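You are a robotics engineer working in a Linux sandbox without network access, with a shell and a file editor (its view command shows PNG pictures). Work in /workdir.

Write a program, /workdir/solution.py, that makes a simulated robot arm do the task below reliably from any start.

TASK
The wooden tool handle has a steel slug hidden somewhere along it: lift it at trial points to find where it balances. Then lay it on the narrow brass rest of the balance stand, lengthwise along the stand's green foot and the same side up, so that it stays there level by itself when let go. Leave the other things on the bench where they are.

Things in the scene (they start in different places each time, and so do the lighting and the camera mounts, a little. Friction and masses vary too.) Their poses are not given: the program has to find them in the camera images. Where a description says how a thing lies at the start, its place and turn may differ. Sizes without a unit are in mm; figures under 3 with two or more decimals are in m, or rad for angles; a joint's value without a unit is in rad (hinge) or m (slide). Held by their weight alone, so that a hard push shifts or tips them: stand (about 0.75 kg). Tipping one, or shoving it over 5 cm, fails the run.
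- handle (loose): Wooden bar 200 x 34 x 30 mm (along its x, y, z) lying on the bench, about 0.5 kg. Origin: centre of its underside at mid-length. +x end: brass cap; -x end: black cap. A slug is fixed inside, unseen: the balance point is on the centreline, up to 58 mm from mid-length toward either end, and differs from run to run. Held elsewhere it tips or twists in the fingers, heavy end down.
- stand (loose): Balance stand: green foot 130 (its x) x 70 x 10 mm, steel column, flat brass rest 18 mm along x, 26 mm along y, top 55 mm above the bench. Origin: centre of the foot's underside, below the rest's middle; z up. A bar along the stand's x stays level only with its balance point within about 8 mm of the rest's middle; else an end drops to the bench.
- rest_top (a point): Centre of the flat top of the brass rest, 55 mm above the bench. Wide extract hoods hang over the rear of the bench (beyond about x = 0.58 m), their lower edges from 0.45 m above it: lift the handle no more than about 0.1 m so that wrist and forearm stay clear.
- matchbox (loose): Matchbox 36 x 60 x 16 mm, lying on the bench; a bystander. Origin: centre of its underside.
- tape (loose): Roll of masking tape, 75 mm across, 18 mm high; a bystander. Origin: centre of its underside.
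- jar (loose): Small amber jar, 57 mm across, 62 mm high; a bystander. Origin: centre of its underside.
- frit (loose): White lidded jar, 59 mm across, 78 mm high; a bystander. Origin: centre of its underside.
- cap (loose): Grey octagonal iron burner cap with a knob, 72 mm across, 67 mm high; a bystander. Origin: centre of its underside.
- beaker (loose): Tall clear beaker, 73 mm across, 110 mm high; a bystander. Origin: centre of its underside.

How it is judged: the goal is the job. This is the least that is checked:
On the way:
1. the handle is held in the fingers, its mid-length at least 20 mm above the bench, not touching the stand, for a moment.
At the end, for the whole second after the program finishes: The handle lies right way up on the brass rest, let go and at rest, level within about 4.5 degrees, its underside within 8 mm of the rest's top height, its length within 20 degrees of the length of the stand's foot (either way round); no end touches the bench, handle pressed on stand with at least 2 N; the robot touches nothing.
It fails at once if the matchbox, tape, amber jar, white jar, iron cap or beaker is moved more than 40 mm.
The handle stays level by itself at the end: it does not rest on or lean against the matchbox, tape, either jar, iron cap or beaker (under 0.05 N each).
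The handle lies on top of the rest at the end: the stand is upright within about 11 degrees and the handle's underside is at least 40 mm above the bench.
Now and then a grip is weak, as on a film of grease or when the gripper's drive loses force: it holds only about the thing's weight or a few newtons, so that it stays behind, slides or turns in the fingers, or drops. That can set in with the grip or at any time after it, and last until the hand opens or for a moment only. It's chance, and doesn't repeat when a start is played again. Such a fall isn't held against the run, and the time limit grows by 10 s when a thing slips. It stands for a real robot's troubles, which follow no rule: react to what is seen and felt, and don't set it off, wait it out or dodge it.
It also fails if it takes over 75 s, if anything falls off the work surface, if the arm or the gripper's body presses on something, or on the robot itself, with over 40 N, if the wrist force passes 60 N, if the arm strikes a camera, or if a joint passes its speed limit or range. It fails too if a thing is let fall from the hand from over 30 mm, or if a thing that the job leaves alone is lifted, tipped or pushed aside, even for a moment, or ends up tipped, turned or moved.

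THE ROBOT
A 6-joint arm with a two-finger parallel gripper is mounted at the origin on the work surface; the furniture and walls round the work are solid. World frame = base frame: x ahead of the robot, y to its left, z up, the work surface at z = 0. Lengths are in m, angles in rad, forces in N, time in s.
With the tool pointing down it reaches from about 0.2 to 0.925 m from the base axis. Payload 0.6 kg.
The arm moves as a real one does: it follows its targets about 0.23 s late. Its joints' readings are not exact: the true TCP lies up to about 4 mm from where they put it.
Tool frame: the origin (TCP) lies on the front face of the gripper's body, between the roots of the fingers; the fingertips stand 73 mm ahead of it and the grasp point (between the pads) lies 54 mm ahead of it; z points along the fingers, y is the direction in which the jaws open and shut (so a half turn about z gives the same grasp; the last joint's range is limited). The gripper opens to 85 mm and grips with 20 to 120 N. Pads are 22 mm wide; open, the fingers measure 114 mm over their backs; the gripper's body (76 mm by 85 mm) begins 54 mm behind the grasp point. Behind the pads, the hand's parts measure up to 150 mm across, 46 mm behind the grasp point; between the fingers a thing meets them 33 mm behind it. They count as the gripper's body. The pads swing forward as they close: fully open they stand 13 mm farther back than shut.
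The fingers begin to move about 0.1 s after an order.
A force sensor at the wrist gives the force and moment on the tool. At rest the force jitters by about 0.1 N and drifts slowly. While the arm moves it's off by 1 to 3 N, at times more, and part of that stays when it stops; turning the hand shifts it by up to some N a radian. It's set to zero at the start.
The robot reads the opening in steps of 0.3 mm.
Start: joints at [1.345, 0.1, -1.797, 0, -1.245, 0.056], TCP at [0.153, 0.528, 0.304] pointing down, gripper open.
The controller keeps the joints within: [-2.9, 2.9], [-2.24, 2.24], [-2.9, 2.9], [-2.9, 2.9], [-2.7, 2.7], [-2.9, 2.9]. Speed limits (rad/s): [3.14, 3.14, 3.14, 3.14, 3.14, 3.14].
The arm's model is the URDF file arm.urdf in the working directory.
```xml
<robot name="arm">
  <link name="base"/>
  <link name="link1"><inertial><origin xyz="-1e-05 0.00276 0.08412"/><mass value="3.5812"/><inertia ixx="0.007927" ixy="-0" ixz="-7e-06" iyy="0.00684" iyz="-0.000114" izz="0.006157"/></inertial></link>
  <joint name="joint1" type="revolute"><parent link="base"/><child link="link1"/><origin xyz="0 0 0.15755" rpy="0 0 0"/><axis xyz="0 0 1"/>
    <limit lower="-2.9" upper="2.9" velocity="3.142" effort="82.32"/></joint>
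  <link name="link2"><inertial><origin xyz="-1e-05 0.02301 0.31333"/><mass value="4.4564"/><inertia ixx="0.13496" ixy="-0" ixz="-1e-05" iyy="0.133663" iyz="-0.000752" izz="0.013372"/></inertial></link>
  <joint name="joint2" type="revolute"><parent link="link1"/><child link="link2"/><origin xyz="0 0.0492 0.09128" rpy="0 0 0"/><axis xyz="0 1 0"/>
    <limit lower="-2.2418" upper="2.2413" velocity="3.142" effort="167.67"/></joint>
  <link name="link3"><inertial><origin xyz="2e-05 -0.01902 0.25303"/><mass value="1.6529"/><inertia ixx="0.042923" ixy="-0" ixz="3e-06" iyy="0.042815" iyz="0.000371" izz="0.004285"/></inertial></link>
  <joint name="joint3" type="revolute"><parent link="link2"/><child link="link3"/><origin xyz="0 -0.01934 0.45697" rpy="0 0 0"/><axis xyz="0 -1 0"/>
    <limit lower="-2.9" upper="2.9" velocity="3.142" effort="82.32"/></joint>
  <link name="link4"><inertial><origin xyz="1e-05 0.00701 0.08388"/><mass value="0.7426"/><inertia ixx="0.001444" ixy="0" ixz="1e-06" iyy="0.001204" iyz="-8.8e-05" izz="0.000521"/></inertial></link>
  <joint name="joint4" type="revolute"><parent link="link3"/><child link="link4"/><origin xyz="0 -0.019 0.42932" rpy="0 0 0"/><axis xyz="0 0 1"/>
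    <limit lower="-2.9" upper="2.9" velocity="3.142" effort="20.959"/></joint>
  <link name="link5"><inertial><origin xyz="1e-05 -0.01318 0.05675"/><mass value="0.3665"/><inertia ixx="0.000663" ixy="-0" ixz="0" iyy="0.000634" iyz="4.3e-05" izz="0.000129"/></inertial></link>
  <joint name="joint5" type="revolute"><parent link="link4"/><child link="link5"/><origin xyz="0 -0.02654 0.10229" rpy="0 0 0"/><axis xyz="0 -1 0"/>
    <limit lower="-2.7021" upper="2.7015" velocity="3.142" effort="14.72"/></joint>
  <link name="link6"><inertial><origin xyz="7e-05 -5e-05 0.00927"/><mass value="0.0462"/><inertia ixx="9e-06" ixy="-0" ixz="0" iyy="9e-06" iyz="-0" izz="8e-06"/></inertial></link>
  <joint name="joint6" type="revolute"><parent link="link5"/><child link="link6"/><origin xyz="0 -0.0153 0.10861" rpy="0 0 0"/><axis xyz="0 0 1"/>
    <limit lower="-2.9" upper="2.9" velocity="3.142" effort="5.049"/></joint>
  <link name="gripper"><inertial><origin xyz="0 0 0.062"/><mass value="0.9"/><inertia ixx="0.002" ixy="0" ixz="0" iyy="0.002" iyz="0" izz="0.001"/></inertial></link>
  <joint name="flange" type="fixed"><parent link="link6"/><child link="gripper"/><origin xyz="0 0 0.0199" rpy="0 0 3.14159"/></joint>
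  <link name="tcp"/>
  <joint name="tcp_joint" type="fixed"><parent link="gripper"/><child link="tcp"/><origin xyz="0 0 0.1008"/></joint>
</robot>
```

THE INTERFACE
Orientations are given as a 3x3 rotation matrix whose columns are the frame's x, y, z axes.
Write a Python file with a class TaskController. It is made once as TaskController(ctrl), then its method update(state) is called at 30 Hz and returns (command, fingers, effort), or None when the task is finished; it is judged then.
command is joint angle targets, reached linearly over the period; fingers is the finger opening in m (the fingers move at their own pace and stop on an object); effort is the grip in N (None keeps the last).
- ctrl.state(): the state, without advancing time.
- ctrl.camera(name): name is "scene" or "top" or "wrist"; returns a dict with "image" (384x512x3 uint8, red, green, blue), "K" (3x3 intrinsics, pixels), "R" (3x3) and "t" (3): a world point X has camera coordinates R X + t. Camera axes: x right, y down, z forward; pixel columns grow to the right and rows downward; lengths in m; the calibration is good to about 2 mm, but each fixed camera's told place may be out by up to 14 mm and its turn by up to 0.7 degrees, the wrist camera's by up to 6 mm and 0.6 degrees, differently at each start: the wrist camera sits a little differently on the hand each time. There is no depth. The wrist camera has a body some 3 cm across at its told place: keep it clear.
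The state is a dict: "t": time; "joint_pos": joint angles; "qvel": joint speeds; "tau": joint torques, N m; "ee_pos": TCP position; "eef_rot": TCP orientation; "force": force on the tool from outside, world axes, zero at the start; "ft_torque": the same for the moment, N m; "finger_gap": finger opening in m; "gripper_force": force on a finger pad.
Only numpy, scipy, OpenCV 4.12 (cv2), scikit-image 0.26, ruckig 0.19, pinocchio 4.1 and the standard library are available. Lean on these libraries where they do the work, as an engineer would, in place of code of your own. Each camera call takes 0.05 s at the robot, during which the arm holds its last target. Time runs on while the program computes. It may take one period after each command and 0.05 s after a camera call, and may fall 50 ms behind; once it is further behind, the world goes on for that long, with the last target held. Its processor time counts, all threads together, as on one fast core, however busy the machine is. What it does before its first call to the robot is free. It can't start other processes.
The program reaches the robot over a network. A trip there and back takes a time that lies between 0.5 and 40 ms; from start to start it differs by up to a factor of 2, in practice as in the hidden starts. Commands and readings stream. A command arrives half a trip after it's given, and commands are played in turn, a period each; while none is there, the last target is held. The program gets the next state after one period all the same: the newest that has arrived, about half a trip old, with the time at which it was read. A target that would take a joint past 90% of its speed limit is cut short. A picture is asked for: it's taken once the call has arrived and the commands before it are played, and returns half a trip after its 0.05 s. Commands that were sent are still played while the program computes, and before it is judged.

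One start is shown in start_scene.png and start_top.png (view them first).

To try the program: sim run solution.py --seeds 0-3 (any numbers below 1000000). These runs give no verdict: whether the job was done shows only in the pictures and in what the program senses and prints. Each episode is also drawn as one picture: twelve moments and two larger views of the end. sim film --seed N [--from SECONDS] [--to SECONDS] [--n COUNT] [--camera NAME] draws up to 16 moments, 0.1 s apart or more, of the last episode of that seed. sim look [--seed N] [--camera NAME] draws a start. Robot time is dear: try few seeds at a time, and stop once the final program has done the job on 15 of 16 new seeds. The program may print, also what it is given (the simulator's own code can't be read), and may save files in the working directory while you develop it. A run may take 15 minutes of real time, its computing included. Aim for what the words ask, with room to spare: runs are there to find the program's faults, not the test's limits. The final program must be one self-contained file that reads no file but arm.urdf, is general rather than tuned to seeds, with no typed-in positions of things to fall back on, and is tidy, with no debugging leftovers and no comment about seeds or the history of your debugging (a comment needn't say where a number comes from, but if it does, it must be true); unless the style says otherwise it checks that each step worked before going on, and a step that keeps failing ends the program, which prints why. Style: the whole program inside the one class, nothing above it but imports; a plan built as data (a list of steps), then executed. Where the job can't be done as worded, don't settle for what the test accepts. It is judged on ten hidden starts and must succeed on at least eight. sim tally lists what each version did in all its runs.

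View /workdir/start_scene.png

View /workdir/start_top.png

```bash
cd /workdir; ls -la; sim --help; cat arm.urdf | head -50; nproc; python3 -V
```

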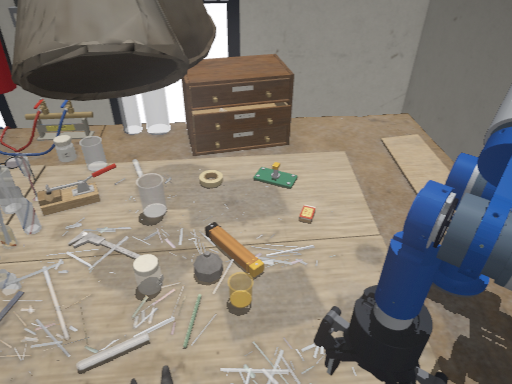

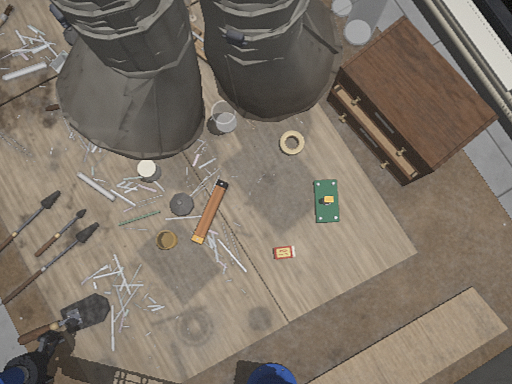

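```text
total 612
drwxr-xr-x  3 agent agent   4096 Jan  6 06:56 .
drwxr-xr-x 23 root  root    4096 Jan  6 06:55 ..
-rw-r--r--  1 agent agent   3026 Jan  1  1970 arm.urdf
drwxr-xr-x  2 agent agent   4096 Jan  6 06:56 pics
-rw-r--r--  1 agent agent 254656 Jan  1  1970 start_scene.png
-rw-r--r--  1 agent agent 349128 Jan  1  1970 start_top.png
usage: sim [-h] {run,look,film,tally} ...

positional arguments:
  {run,look,film,tally}

options:
  -h, --help            show this help message and exit
<robot name="arm">
  <link name="base"/>
  <link name="link1"><inertial><origin xyz="-1e-05 0.00276 0.08412"/><mass value="3.5812"/><inertia ixx="0.007927" ixy="-0" ixz="-7e-06" iyy="0.00684" iyz="-0.000114" izz="0.006157"/></inertial></link>
  <joint name="joint1" type="revolute"><parent link="base"/><child link="link1"/><origin xyz="0 0 0.15755" rpy="0 0 0"/><axis xyz="0 0 1"/>
    <limit lower="-2.9" upper="2.9" velocity="3.142" effort="82.32"/></joint>
  <link name="link2"><inertial><origin xyz="-1e-05 0.02301 0.31333"/><mass value="4.4564"/><inertia ixx="0.13496" ixy="-0" ixz="-1e-05" iyy="0.133663" iyz="-0.000752" izz="0.013372"/></inertial></link>
  <joint name="joint2" type="revolute"><parent link="link1"/><child link="link2"/><origin xyz="0 0.0492 0.09128" rpy="0 0 0"/><axis xyz="0 1 0"/>
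    <limit lower="-2.2418" upper="2.2413" velocity="3.142" effort="167.67"/></joint>
  <link name="link3"><inertial><origin xyz="2e-05 -0.01902 0.25303"/><mass value="1.6529"/><inertia ixx="0.042923" ixy="-0" ixz="3e-06" iyy="0.042815" iyz="0.000371" izz="0.004285"/></inertial></link>
  <joint name="joint3" type="revolute"><parent link="link2"/><child link="link3"/><origin xyz="0 -0.01934 0.45697" rpy="0 0 0"/><axis xyz="0 -1 0"/>
    <limit lower="-2.9" upper="2.9" velocity="3.142" effort="82.32"/></joint>
  <link name="link4"><inertial><origin xyz="1e-05 0.00701 0.08388"/><mass value="0.7426"/><inertia ixx="0.001444" ixy="0" ixz="1e-06" iyy="0.001204" iyz="-8.8e-05" izz="0.000521"/></inertial></link>
  <joint name="joint4" type="revolute"><parent link="link3"/><child link="link4"/><origin xyz="0 -0.019 0.42932" rpy="0 0 0"/><axis xyz="0 0 1"/>
    <limit lower="-2.9" upper="2.9" velocity="3.142" effort="20.959"/></joint>
  <link name="link5"><inertial><origin xyz="1e-05 -0.01318 0.05675"/><mass value="0.3665"/><inertia ixx="0.000663" ixy="-0" ixz="0" iyy="0.000634" iyz="4.3e-05" izz="0.000129"/></inertial></link>
  <joint name="joint5" type="revolute"><parent link="link4"/><child link="link5"/><origin xyz="0 -0.02654 0.10229" rpy="0 0 0"/><axis xyz="0 -1 0"/>
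    <limit lower="-2.7021" upper="2.7015" velocity="3.142" effort="14.72"/></joint>
  <link name="link6"><inertial><origin xyz="7e-05 -5e-05 0.00927"/><mass value="0.0462"/><inertia ixx="9e-06" ixy="-0" ixz="0" iyy="9e-06" iyz="-0" izz="8e-06"/></inertial></link>
  <joint name="joint6" type="revolute"><parent link="link5"/><child link="link6"/><origin xyz="0 -0.0153 0.10861" rpy="0 0 0"/><axis xyz="0 0 1"/>
    <limit lower="-2.9" upper="2.9" velocity="3.142" effort="5.049"/></joint>
  <link name="gripper"><inertial><origin xyz="0 0 0.062"/><mass value="0.9"/><inertia ixx="0.002" ixy="0" ixz="0" iyy="0.002" iyz="0" izz="0.001"/></inertial></link>
  <joint name="flange" type="fixed"><parent link="link6"/><child link="gripper"/><origin xyz="0 0 0.0199" rpy="0 0 3.14159"/></joint>
  <link name="tcp"/>
  <joint name="tcp_joint" type="fixed"><parent link="gripper"/><child link="tcp"/><origin xyz="0 0 0.1008"/></joint>
</robot>4
Python 3.13.15
```

```bash
cd /workdir; for c in run look film tally; do sim $c --help; done; ls pics; for s in 0 1 2 3 4 5; do sim look --seed $s --camera top; done; ls pics
```

```text
usage: sim run [-h] [--seeds SEEDS] [--film] program

positional arguments:
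  program

options:
  -h, --help     show this help message and exit
  --seeds SEEDS
  --film
usage: sim look [-h] [--seed SEED] [--camera CAMERA]

options:
  -h, --help       show this help message and exit
  --seed SEED
  --camera CAMERA
usage: sim film [-h] [--seed SEED] [--from START] [--to STOP] [--n N]
                [--camera CAMERA]

options:
  -h, --help       show this help message and exit
  --seed SEED
  --from START
  --to STOP
  --n N
  --camera CAMERA
usage: sim tally [-h] [program]

positional arguments:
  program

options:
  -h, --help  show this help message and exit
picture: /workdir/pics/look_1.png
picture: /workdir/pics/look_2.png
picture: /workdir/pics/look_3.png
picture: /workdir/pics/look_4.png
picture: /workdir/pics/look_5.png
picture: /workdir/pics/look_6.png
look_1.png
look_2.png
look_3.png
look_4.png
look_5.png
look_6.png
```

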